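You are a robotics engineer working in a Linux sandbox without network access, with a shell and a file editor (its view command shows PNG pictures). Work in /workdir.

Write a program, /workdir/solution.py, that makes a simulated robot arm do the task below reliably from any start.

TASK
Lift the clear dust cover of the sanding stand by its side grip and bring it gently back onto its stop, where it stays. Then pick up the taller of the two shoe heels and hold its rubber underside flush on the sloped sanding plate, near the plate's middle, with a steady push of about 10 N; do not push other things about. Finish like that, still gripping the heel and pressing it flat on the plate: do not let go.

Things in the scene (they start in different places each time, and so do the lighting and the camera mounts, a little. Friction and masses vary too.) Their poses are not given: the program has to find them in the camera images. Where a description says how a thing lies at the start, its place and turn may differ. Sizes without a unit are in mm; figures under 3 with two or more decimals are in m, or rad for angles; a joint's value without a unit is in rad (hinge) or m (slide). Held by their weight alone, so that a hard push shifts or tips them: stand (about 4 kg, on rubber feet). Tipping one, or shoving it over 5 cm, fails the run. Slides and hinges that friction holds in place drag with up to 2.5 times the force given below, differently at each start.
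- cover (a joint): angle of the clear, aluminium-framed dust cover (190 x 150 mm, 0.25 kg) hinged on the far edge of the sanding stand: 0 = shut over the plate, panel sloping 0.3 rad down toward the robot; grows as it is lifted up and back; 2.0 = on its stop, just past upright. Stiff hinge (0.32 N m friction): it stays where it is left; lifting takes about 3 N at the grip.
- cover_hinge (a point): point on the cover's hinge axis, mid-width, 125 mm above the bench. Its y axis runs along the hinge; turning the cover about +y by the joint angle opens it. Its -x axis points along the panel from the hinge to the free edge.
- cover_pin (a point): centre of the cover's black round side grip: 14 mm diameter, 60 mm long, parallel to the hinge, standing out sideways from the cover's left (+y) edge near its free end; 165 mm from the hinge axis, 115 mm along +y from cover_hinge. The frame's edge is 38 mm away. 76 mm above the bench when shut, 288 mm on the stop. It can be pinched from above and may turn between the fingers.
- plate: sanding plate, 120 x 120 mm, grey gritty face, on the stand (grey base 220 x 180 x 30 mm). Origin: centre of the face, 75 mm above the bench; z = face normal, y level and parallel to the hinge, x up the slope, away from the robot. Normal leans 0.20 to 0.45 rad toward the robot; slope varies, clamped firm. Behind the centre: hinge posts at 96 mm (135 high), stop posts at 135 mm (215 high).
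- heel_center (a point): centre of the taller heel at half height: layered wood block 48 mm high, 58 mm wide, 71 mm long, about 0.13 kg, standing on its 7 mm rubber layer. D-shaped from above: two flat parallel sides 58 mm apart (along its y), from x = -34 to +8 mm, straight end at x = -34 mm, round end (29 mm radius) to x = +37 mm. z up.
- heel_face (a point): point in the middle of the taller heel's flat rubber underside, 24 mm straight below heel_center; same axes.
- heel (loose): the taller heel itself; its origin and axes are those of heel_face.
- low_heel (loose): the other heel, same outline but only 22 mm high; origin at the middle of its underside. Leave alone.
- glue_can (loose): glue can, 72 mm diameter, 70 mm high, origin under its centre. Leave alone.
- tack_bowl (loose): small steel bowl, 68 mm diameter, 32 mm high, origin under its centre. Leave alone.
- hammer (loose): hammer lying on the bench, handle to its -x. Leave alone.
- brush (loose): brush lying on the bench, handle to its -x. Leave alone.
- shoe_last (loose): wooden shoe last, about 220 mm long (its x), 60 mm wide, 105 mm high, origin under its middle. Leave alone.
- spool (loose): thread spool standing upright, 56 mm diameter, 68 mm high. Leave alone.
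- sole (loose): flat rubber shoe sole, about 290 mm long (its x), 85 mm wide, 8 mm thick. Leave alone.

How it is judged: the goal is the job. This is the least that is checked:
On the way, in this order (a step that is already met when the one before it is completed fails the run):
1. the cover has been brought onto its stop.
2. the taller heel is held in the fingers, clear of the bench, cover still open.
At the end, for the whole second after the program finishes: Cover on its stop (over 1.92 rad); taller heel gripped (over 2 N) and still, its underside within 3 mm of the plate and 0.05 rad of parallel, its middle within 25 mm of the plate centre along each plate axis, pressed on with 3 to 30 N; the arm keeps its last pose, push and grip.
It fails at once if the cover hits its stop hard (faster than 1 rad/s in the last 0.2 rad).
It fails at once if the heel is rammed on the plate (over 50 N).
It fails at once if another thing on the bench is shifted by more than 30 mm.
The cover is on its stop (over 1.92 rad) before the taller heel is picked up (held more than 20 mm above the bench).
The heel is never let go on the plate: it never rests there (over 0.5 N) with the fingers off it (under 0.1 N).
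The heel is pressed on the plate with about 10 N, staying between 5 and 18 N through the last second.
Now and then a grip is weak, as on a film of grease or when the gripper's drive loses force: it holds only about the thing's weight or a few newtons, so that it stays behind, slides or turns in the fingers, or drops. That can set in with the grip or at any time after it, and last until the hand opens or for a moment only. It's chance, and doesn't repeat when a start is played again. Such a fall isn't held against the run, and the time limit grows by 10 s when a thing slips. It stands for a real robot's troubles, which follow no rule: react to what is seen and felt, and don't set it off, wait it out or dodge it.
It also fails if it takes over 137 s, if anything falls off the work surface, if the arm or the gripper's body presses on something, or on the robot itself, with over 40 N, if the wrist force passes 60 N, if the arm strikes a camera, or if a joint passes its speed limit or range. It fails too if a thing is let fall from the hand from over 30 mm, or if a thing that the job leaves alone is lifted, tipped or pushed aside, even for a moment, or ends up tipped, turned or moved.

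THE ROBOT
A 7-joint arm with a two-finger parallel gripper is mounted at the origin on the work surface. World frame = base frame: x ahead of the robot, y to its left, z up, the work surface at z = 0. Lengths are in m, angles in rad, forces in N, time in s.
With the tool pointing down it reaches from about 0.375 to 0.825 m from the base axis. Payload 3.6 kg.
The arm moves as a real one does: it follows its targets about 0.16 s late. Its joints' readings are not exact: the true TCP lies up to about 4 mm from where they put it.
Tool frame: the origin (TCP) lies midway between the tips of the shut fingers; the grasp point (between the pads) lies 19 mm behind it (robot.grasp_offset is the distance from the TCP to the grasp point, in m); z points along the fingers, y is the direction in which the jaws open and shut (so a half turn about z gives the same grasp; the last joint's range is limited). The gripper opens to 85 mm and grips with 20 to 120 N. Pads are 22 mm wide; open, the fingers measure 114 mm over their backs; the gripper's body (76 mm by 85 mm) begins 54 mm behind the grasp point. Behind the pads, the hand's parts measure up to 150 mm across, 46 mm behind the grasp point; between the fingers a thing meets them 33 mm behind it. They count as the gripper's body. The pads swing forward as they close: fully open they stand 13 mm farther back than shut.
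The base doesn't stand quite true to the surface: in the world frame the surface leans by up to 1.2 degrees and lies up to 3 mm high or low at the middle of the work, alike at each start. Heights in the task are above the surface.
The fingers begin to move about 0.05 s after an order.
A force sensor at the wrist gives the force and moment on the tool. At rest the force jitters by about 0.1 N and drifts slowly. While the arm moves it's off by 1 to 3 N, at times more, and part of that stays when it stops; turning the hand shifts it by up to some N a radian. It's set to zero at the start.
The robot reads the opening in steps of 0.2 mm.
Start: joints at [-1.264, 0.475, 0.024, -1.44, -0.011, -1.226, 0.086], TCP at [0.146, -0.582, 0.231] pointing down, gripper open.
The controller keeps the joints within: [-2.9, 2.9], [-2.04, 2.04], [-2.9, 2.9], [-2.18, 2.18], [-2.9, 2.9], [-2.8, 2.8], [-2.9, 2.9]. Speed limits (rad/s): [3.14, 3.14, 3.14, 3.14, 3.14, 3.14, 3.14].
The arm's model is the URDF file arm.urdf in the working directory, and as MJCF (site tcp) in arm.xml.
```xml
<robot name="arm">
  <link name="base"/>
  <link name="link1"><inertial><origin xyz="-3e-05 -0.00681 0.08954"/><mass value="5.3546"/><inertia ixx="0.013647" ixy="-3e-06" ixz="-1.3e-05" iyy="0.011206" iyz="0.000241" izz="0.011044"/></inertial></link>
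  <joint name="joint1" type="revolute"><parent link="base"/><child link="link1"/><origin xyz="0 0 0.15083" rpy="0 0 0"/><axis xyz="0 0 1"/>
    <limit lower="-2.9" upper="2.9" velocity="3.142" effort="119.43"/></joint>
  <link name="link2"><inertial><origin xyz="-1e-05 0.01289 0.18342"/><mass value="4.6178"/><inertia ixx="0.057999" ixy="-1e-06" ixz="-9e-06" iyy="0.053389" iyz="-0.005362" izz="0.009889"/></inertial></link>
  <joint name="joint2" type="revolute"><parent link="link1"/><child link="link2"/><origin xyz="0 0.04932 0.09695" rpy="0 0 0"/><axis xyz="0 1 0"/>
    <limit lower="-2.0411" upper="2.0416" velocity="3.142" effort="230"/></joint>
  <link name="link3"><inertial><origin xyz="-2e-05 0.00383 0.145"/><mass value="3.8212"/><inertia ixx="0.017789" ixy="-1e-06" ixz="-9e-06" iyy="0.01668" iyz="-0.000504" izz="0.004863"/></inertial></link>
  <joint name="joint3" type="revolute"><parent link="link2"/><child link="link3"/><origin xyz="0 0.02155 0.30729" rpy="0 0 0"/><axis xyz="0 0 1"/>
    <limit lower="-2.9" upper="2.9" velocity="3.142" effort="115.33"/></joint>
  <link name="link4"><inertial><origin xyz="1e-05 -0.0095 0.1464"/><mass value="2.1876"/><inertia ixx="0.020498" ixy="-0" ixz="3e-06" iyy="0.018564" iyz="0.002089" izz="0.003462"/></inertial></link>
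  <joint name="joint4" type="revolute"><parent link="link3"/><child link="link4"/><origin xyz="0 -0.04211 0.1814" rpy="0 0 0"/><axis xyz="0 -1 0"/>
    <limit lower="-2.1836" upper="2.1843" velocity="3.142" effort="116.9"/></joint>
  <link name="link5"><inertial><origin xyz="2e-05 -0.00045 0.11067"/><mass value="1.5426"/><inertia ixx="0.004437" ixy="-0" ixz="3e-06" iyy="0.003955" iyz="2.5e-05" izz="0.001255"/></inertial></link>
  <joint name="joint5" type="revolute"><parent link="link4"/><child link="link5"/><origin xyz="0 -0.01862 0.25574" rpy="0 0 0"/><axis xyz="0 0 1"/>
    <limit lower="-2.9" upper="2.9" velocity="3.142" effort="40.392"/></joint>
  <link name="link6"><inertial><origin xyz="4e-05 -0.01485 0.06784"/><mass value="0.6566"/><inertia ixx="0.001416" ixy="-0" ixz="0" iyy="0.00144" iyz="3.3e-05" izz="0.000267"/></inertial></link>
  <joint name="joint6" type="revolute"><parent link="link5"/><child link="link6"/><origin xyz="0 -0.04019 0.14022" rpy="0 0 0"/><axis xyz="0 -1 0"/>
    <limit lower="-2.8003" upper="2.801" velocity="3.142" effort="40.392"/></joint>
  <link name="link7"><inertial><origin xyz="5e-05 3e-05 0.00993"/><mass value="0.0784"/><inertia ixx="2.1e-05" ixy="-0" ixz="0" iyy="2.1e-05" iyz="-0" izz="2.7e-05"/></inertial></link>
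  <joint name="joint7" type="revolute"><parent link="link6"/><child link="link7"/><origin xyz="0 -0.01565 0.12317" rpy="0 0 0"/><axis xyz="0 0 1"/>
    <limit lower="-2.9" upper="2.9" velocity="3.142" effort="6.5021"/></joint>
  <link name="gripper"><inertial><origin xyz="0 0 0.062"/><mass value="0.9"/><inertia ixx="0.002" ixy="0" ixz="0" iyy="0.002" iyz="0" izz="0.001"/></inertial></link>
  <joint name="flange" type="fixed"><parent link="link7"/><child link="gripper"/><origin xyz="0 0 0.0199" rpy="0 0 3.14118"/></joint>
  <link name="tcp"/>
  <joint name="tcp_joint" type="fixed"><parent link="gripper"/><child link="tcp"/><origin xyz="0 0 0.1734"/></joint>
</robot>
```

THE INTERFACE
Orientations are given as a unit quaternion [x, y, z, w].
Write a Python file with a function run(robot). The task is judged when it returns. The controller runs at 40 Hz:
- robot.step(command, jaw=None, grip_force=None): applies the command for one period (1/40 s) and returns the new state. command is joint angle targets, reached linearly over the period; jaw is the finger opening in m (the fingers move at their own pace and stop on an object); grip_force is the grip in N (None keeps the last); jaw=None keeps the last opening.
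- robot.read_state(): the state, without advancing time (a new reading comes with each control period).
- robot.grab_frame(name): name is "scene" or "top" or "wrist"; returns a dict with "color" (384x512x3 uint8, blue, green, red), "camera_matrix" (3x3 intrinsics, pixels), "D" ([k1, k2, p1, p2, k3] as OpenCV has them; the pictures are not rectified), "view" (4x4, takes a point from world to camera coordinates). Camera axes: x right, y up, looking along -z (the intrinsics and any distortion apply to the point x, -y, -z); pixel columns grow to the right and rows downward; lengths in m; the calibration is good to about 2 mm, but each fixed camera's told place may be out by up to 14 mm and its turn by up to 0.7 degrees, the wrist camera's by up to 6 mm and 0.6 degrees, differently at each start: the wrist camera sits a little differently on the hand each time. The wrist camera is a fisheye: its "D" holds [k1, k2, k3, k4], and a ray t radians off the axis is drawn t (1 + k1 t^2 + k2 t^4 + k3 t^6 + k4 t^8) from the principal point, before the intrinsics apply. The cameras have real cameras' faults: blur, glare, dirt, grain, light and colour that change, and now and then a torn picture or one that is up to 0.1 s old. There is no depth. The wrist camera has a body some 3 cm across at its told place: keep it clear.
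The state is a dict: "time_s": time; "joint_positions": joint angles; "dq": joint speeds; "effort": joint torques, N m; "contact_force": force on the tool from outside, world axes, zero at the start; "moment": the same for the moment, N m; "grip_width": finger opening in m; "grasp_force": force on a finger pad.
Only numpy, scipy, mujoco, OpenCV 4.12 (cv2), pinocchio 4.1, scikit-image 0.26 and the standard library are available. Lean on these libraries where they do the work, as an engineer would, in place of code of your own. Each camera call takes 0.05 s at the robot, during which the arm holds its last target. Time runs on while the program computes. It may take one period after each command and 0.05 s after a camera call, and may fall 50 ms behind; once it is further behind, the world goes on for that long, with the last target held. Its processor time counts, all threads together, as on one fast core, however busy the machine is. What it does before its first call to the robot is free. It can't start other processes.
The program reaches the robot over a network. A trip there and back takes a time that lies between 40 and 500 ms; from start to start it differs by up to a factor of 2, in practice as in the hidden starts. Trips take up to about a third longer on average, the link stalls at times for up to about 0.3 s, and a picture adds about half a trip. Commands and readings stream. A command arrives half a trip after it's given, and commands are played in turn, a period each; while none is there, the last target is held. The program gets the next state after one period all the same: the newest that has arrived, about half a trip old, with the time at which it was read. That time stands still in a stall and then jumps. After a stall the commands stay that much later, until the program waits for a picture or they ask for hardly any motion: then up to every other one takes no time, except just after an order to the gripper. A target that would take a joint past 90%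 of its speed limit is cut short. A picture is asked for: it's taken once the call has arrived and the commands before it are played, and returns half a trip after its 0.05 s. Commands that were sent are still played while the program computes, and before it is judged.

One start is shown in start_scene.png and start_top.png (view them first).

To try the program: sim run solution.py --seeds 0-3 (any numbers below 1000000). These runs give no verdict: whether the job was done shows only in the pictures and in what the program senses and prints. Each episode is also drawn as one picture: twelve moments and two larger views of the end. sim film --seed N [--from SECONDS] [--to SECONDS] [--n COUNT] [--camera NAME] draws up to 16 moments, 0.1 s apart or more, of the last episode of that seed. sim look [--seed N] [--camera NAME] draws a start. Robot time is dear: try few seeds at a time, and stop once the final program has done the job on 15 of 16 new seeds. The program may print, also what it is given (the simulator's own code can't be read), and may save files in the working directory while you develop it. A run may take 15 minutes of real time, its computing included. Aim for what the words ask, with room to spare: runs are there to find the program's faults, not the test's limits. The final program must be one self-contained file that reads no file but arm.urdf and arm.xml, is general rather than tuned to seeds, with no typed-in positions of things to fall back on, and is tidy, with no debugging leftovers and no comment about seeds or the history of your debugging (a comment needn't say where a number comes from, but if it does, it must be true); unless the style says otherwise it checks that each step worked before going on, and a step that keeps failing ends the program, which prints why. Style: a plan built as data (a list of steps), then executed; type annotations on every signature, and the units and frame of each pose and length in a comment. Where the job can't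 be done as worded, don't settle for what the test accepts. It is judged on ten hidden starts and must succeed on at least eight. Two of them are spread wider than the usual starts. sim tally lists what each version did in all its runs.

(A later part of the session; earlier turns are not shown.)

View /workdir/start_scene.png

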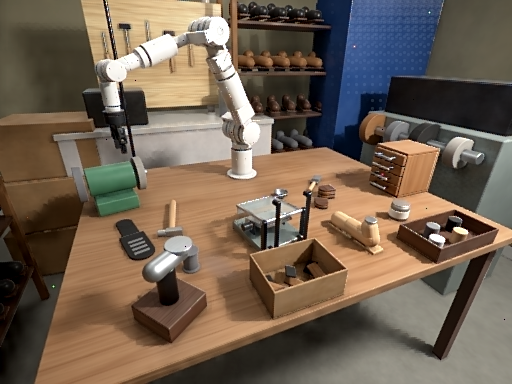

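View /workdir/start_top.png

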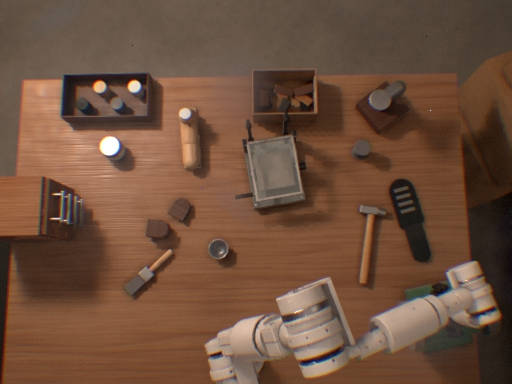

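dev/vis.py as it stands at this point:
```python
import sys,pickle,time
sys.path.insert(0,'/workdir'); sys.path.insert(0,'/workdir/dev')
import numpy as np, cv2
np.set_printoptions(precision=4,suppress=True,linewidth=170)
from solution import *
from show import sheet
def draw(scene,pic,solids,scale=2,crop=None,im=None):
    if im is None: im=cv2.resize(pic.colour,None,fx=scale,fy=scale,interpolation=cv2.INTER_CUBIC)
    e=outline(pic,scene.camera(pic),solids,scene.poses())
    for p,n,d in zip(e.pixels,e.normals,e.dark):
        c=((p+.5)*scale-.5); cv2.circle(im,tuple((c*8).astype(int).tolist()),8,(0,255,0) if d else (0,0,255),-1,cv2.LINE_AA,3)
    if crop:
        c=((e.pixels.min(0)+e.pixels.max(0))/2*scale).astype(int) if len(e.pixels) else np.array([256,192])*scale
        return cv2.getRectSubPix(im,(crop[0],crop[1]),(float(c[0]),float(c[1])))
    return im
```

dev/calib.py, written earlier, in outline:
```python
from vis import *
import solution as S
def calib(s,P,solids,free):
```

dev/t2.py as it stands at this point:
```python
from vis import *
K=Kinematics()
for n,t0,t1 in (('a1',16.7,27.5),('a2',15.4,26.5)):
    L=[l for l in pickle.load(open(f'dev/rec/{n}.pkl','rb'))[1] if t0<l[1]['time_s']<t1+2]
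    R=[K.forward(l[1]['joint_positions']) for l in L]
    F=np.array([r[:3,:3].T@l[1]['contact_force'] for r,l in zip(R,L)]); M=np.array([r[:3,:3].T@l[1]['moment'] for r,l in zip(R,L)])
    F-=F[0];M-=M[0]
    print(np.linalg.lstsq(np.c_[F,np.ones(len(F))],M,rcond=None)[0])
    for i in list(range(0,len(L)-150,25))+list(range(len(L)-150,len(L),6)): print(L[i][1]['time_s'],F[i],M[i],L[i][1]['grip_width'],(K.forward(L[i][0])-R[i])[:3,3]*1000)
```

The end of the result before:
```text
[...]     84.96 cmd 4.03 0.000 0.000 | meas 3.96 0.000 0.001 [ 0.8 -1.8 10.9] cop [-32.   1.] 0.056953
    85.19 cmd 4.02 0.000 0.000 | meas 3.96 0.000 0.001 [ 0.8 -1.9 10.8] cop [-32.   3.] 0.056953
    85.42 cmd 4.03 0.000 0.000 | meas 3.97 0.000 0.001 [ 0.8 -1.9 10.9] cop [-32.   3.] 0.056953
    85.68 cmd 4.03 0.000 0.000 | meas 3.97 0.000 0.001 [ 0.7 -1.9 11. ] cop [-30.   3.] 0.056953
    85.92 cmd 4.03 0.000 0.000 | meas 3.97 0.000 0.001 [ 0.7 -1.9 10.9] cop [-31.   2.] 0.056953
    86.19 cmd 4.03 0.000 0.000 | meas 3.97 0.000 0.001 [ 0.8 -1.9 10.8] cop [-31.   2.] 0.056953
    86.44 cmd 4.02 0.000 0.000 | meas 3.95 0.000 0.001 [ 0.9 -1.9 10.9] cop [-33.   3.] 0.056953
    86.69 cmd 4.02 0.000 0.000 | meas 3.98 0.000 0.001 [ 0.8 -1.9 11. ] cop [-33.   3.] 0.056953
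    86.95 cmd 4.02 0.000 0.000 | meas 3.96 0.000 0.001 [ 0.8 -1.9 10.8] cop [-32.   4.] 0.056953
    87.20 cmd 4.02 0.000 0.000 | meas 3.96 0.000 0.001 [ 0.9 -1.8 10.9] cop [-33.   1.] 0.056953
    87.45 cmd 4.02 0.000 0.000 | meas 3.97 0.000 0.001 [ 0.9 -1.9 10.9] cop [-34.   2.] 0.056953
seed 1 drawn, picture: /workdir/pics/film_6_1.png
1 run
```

```bash
cd /workdir && cat > dev/t2.py <<'E'
from vis import *
K=Kinematics()
fr,L=pickle.load(open('dev/rec/b1.pkl','rb'))
for l in [l for l in L if 59.6<l[1]['time_s']<66.5][::8]+[l for l in L if 82<l[1]['time_s']<88][::16]:
    s=l[1]; print('%.2f'%s['time_s'],'err',((l[0]-s['joint_positions'])[[1,3,5]]*1e3).round(2),'q',((s['joint_positions']-L[1930][0])[[1,3,5]]*1e3).round(2),s['effort'][[1,3,5]].round(1),s['contact_force'].round(1))
print([ (i,f['name'],f['state']['time_s']) for i,f in enumerate(fr)])
def z(f,c,w=170,s=4): return cv2.normalize(cv2.resize(cv2.getRectSubPix(f['color'],(w,w),c),None,fx=s,fy=s,interpolation=cv2.INTER_CUBIC),None,0,255,cv2.NORM_MINMAX)
f2=pickle.load(open('dev/rec/a2.pkl','rb'))[0]
a=np.hstack([z(fr[4],(255,150)),z(fr[5],(262,115)),z(f2[5],(258,150))])
b=np.hstack([cv2.resize(f['color'],(680,510),interpolation=cv2.INTER_CUBIC) for f in fr[8:11]])
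cv2.imwrite('dev/m.png',np.vstack([a,cv2.convertScaleAbs(b,alpha=1.5)]))
E
python3 dev/t2.py
```

View /workdir/dev/m.png

View /workdir/pics/film_6_1.png

```text
59.61 err [-0.    0.01 -0.01] q [-2.1   0.24 -2.35] [-26.3   7.3   1.3] [ 0.3  2.7 -0.9]
59.80 err [ 0.41 -0.05  0.46] q [-2.09  0.25 -2.35] [-26.3   7.2   1.2] [ 0.2  2.6 -0.9]
60.01 err [ 2.13 -0.27  2.33] q [-2.13  0.27 -2.33] [-26.3   7.2   1.3] [ 0.1  2.7 -1. ]
60.21 err [ 3.39 -0.4   3.75] q [-2.11  0.25 -2.32] [-26.3   7.2   1.2] [ 0.2  2.7 -1.1]
60.40 err [ 3.38 -0.39  3.77] q [-2.09  0.24 -2.33] [-25.7   7.1   1.4] [-0.1  2.7 -0.9]
60.60 err [ 3.05 -0.56  3.48] q [-0.46  0.27 -0.59] [-26.4   6.7   1.3] [-0.1  2.7 -1. ]
60.81 err [ 3.17 -0.23  3.65] q [ 1.07 -0.25  1.07] [-26.6   7.3   1.3] [ 0.1  2.5 -0.9]
61.00 err [ 3.42 -0.26  3.8 ] q [ 1.28 -0.26  1.43] [-26.4   7.4   1.3] [ 0.1  2.7 -0.9]
61.21 err [ 3.14 -0.36  3.48] q [ 2.22 -0.24  2.48] [-26.4   7.2   1.3] [ 0.1  2.8 -0.9]
61.39 err [ 3.12 -0.5   3.5 ] q [ 3.66 -0.24  4.04] [-26.5   6.9   1.3] [-0.2  2.6 -0.9]
61.58 err [ 3.3  -0.6   3.72] q [ 4.36 -0.23  4.78] [-25.7   6.4   1.5] [-1.3  2.6  1. ]
61.79 err [ 1.65 -0.18  1.51] q [ 4.47 -0.49  5.29] [-23.9   6.8   1.7] [-2.7  3.1  5.1]
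61.98 err [-0.01 -0.04 -0.13] q [ 4.77 -0.49  5.42] [-20.3   6.6   2.3] [-6.8  3.8 12.3]
62.21 err [-0.91 -0.02 -1.02] q [ 4.98 -0.44  5.56] [-17.9   6.3   2.9] [-10.1   4.3  17.6]
62.38 err [-1.16  0.04 -1.34] q [ 4.96 -0.47  5.58] [-22.4   6.5   2.4] [-10.2   4.2  17.8]
62.60 err [-1.22  0.04 -1.41] q [ 4.99 -0.47  5.61] [-27.4   6.8   1.4] [-10.3   4.4  17.8]
62.78 err [-1.18  0.02 -1.22] q [ 4.97 -0.44  5.44] [-29.5   6.9   1. ] [-9.2  4.3 17.4]
62.98 err [-1.18 -0.05 -1.04] q [ 5.01 -0.39  5.31] [-30.5   7.    0.8] [-8.4  3.8 16.8]
63.20 err [-1.13 -0.03 -0.98] q [ 5.01 -0.41  5.3 ] [-30.6   7.    0.8] [-8.1  3.8 16.8]
63.38 err [-1.12 -0.07 -0.96] q [ 5.02 -0.37  5.3 ] [-30.5   7.    0.8] [-8.1  3.8 16.8]
63.58 err [-1.1  -0.06 -0.93] q [ 5.   -0.38  5.27] [-30.4   7.    0.8] [-8.2  3.8 16.7]
63.80 err [-1.11 -0.06 -0.98] q [ 5.   -0.38  5.31] [-30.2   7.    0.8] [-8.1  3.8 16.8]
64.00 err [-1.12 -0.04 -0.97] q [ 5.01 -0.39  5.3 ] [-30.2   7.    0.8] [-8.   3.9 16.7]
64.20 err [-1.1  -0.07 -0.96] q [ 4.99 -0.37  5.29] [-30.2   7.    0.8] [-8.2  3.8 16.8]
64.39 err [-1.09 -0.07 -0.98] q [ 4.98 -0.37  5.31] [-30.2   7.    0.8] [-8.2  3.9 16.7]
64.60 err [-1.11 -0.05 -0.96] q [ 5.   -0.39  5.29] [-30.2   7.    0.8] [-8.2  3.9 16.8]
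64.81 err [-1.11 -0.06 -0.97] q [ 5.01 -0.38  5.3 ] [-30.2   7.    0.8] [-8.1  3.9 16.6]
65.00 err [-1.12 -0.05 -0.97] q [ 5.01 -0.39  5.3 ] [-30.2   7.    0.8] [-8.2  3.9 16.7]
65.20 err [-1.07 -0.06 -0.95] q [ 4.97 -0.38  5.3 ] [-30.2   7.    0.8] [-8.4  4.  16.9]
65.38 err [-1.12 -0.08 -0.96] q [ 5.01 -0.36  5.29] [-30.2   7.    0.8] [-8.1  3.8 16.7]
65.60 err [-1.1  -0.04 -0.95] q [ 5.  -0.4  5.3] [-30.2   7.    0.8] [-8.1  3.9 16.7]
65.80 err [-1.98 -1.84  1.95] q [ 5.03 -0.39  5.28] [-30.2   7.    0.8] [-8.   3.8 16.7]
66.00 err [-3.65 -5.43  7.73] q [ 5.01 -0.38  5.27] [-30.2   7.    0.8] [-8.2  3.9 16.7]
66.17 err [-5.31 -9.   13.5 ] q [ 4.99 -0.38  5.28] [-30.2   7.    0.8] [-8.2  3.9 16.7]
66.39 err [ -7.   -12.58  19.25] q [ 5.   -0.38  5.31] [-32.7   5.4   1.7] [-8.1  3.8 16.7]
82.01 err [ 2.54 -1.58  6.11] q [ 2.19  1.05 -0.85] [-28.6   7.2   1.3] [ 0.1  2.9 -0.9]
82.38 err [ 0.86 -0.16  0.98] q [ 3.84 -0.36  4.25] [-26.6   7.2   1.3] [ 0.1  2.9 -1. ]
82.78 err [ 0.71 -0.32  0.76] q [ 4.34 -0.41  5.03] [-25.6   6.9   1.4] [-1.1  3.2  1.7]
83.18 err [ 0.11 -1.02  0.96] q [ 4.55 -0.35  5.07] [-23.4   6.5   1.8] [-3.2  3.5  5.7]
83.60 err [-0.34 -1.36  0.63] q [ 4.53 -0.64  5.54] [-23.7   6.3   1.7] [-3.4  4.1  7.3]
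84.00 err [-0.25 -0.76 -0.06] q [ 4.48 -0.91  5.94] [-25.6   5.8   1.6] [-3.3  4.1  8.5]
84.40 err [-0.03  0.15 -0.87] q [ 4.46 -1.16  6.29] [-26.3   5.6   1.4] [-3.3  4.1  9.5]
84.79 err [ 0.17  0.67 -1.23] q [ 4.45 -1.14  6.32] [-25.7   6.7   1.2] [-3.3  4.   9.5]
85.19 err [ 0.2   0.82 -1.33] q [ 4.48 -1.15  6.32] [-24.9   7.8   0.9] [-3.3  4.2  9.3]
85.60 err [ 0.26  0.98 -1.45] q [ 4.46 -1.15  6.32] [-24.6   8.3   0.8] [-3.3  4.1  9.4]
86.00 err [ 0.23  0.91 -1.4 ] q [ 4.45 -1.16  6.32] [-24.4   8.5   0.7] [-3.5  4.1  9.3]
86.40 err [ 0.19  0.74 -1.26] q [ 4.47 -1.14  6.31] [-24.4   8.7   0.7] [-3.3  4.1  9.5]
86.79 err [ 0.15  0.65 -1.18] q [ 4.45 -1.16  6.3 ] [-24.5   8.4   0.8] [-3.3  4.2  9.4]
87.20 err [ 0.14  0.66 -1.18] q [ 4.47 -1.17  6.3 ] [-24.7   8.2   0.8] [-3.4  4.1  9.4]
87.61 err [ 0.15  0.64 -1.18] q [ 4.46 -1.15  6.29] [-24.7   8.1   0.8] [-3.3  4.   9.6]
[(0, 'top', 0.6083), (1, 'wrist', 5.6667), (2, 'wrist', 8.7667), (3, 'wrist', 11.7083), (4, 'wrist', 32.35), (5, 'wrist', 35.7167), (6, 'wrist', 39.6833), (7, 'wrist', 43.35), (8, 'wrist', 46.875), (9, 'wrist', 54.05), (10, 'wrist', 59.25)]
```

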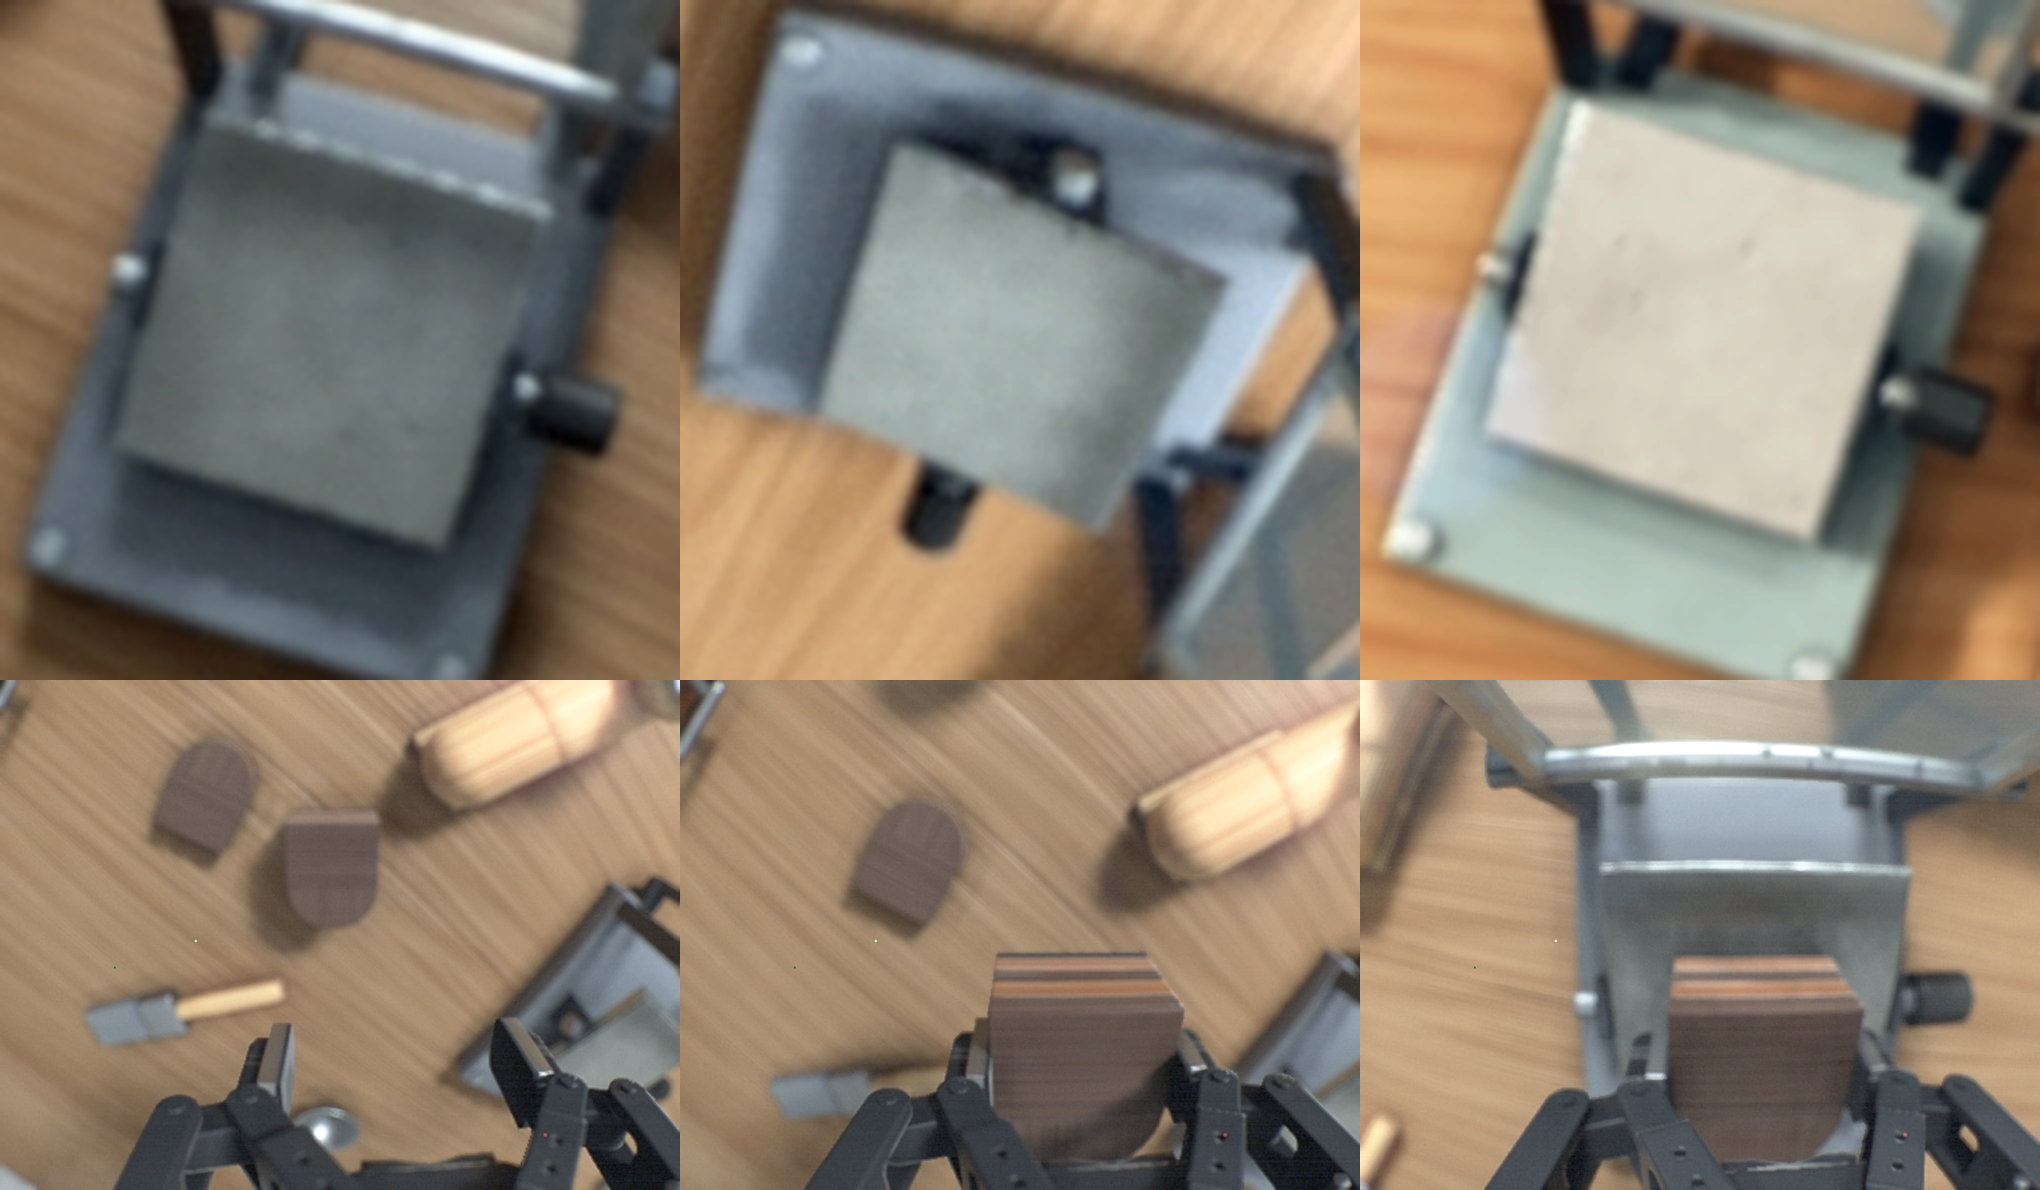

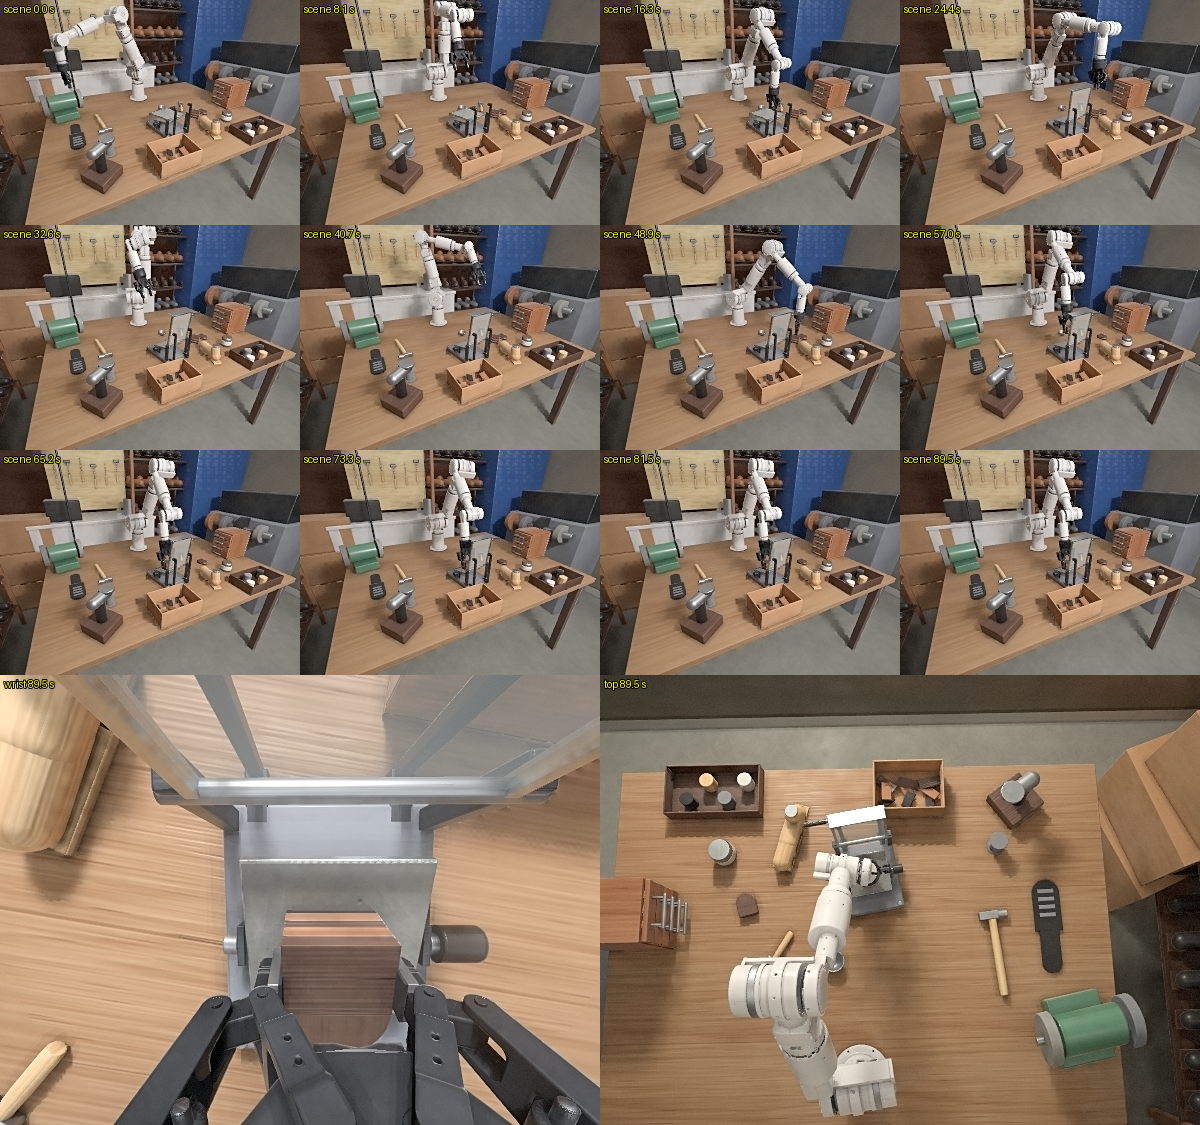

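```bash
cd /workdir && cat > dev/t2.py <<'E'
from calib import *
for n,st,cv,idx in (('b1',(.5908,-.0342,.1692),.1427,(3,4)),('a1',(.5908,-.0342,.1692),.1427,(3,4)),('a2',(.4459,-.2963,-.1709),.2258,(3,4))):
    fr=pickle.load(open(f'dev/rec/{n}.pkl','rb'))[0]
    P=[Picture(f,True) for f in fr[1:]]
    s=Scene().changed(stand=st,cover=cv,slope=.3); so=FRAME_SOLIDS+COVER_SOLIDS
    s,q=refine(s,P[:3],so,['mount','bench','stand','cover'],(8,6,4,3)); print(n,s.values['stand'])
    Q=[P[i] for i in idx]; s=s.changed(cover=2.)
    for free in (['stand','cover'],['stand','cover','mount','bench']):
      s1,q=refine(s,Q,so,free,(6,4,3)); print(s1.values['stand'],s1.values['cover'],s1.values['mount'],s1.values['bench'],q)
      for w,th in ((.06,.001),(.06,.004),(.06,.007),(.06,.010),(.06,.013),(.062,.01)):
        pl=[Solid('plate',box((-w,-w,-th),(w,w,0)))]
        s3=search([s1.changed(slope=a) for a in np.arange(.15,.5,.02)],Q,pl,'stand',shift_grid(0,1))[0]
        s3,q=refine(s3,Q,so+pl,['stand','cover','slope'],(4,3)); print('  ',w,th,s3.values['slope'],round(q['plate'],2))
E
python3 dev/t2.py; sim film --seed 1 --from 0 --to 58 --n 2 --camera top
```

```text
b1 [ 0.5906 -0.0342  0.1682]
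[ 0.5901 -0.032   0.1595] [1.9833] [ 0.0055 -0.0053 -0.0011 -0.0034 -0.0003  0.0032] [-0.0021 -0.0078 -0.003 ] {'stand': 0.6224827077910158, 'cover': 0.4413622201872695}
   0.06 0.001 [0.2307] 0.53
   0.06 0.004 [0.2196] 0.56
   0.06 0.007 [0.2311] 0.56
   0.06 0.01 [0.2416] 0.57
   0.06 0.013 [0.2401] 0.58
   0.062 0.01 [0.284] 0.68
[ 0.591  -0.0325  0.1628] [1.9958] [ 0.0062 -0.     -0.0008  0.008   0.0002 -0.0013] [-0.0001 -0.0095 -0.0096] {'stand': 0.6299971871187234, 'cover': 0.47274878343687354}
   0.06 0.001 [0.2155] 0.54
   0.06 0.004 [0.2069] 0.57
   0.06 0.007 [0.2189] 0.57
   0.06 0.01 [0.2309] 0.58
   0.06 0.013 [0.224] 0.57
   0.062 0.01 [0.2822] 0.66
a1 [ 0.5905 -0.0343  0.1675]
[ 0.5912 -0.0318  0.1506] [1.9898] [ 0.0061 -0.005  -0.0014 -0.0031 -0.0016  0.0045] [-0.0015 -0.0075 -0.0033] {'stand': 0.6213407436237557, 'cover': 0.39872982785588323}
   0.06 0.001 [0.2331] 0.55
   0.06 0.004 [0.2142] 0.56
   0.06 0.007 [0.2346] 0.57
   0.06 0.01 [0.2425] 0.58
   0.06 0.013 [0.249] 0.59
   0.062 0.01 [0.2817] 0.69
[ 0.5921 -0.0328  0.1567] [1.9949] [ 0.0065  0.0007 -0.0004  0.009  -0.0002 -0.0023] [-0.     -0.01   -0.0085] {'stand': 0.6269941231828878, 'cover': 0.4628052487474308}
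   0.06 0.001 [0.2087] 0.55
   0.06 0.004 [0.1914] 0.58
   0.06 0.007 [0.2122] 0.58
   0.06 0.01 [0.231] 0.58
   0.06 0.013 [0.2244] 0.58
   0.062 0.01 [0.2773] 0.68
a2 [ 0.4458 -0.2962 -0.1714]
[ 0.4486 -0.2949 -0.1892] [1.9935] [ 0.0001 -0.0026 -0.0044 -0.001  -0.0027 -0.0077] [ 0.0045 -0.0092 -0.0056] {'stand': 0.6413979506629421, 'cover': 0.482666663232286}
   0.06 0.001 [0.3761] 0.45
   0.06 0.004 [0.3791] 0.46
   0.06 0.007 [0.3559] 0.51
   0.06 0.01 [0.343] 0.55
   0.06 0.013 [0.3519] 0.52
   0.062 0.01 [0.4175] 0.69
[ 0.4556 -0.2964 -0.1936] [1.9916] [ 0.0056 -0.004   0.0002  0.0002 -0.0018 -0.0018] [ 0.0036 -0.0033 -0.0098] {'stand': 0.6392843000187988, 'cover': 0.5703989300022897}
   0.06 0.001 [0.365] 0.45
   0.06 0.004 [0.357] 0.45
   0.06 0.007 [0.3528] 0.49
   0.06 0.01 [0.3375] 0.54
   0.06 0.013 [0.3412] 0.52
   0.062 0.01 [0.4094] 0.49
picture: /workdir/pics/part_0_1.png
```

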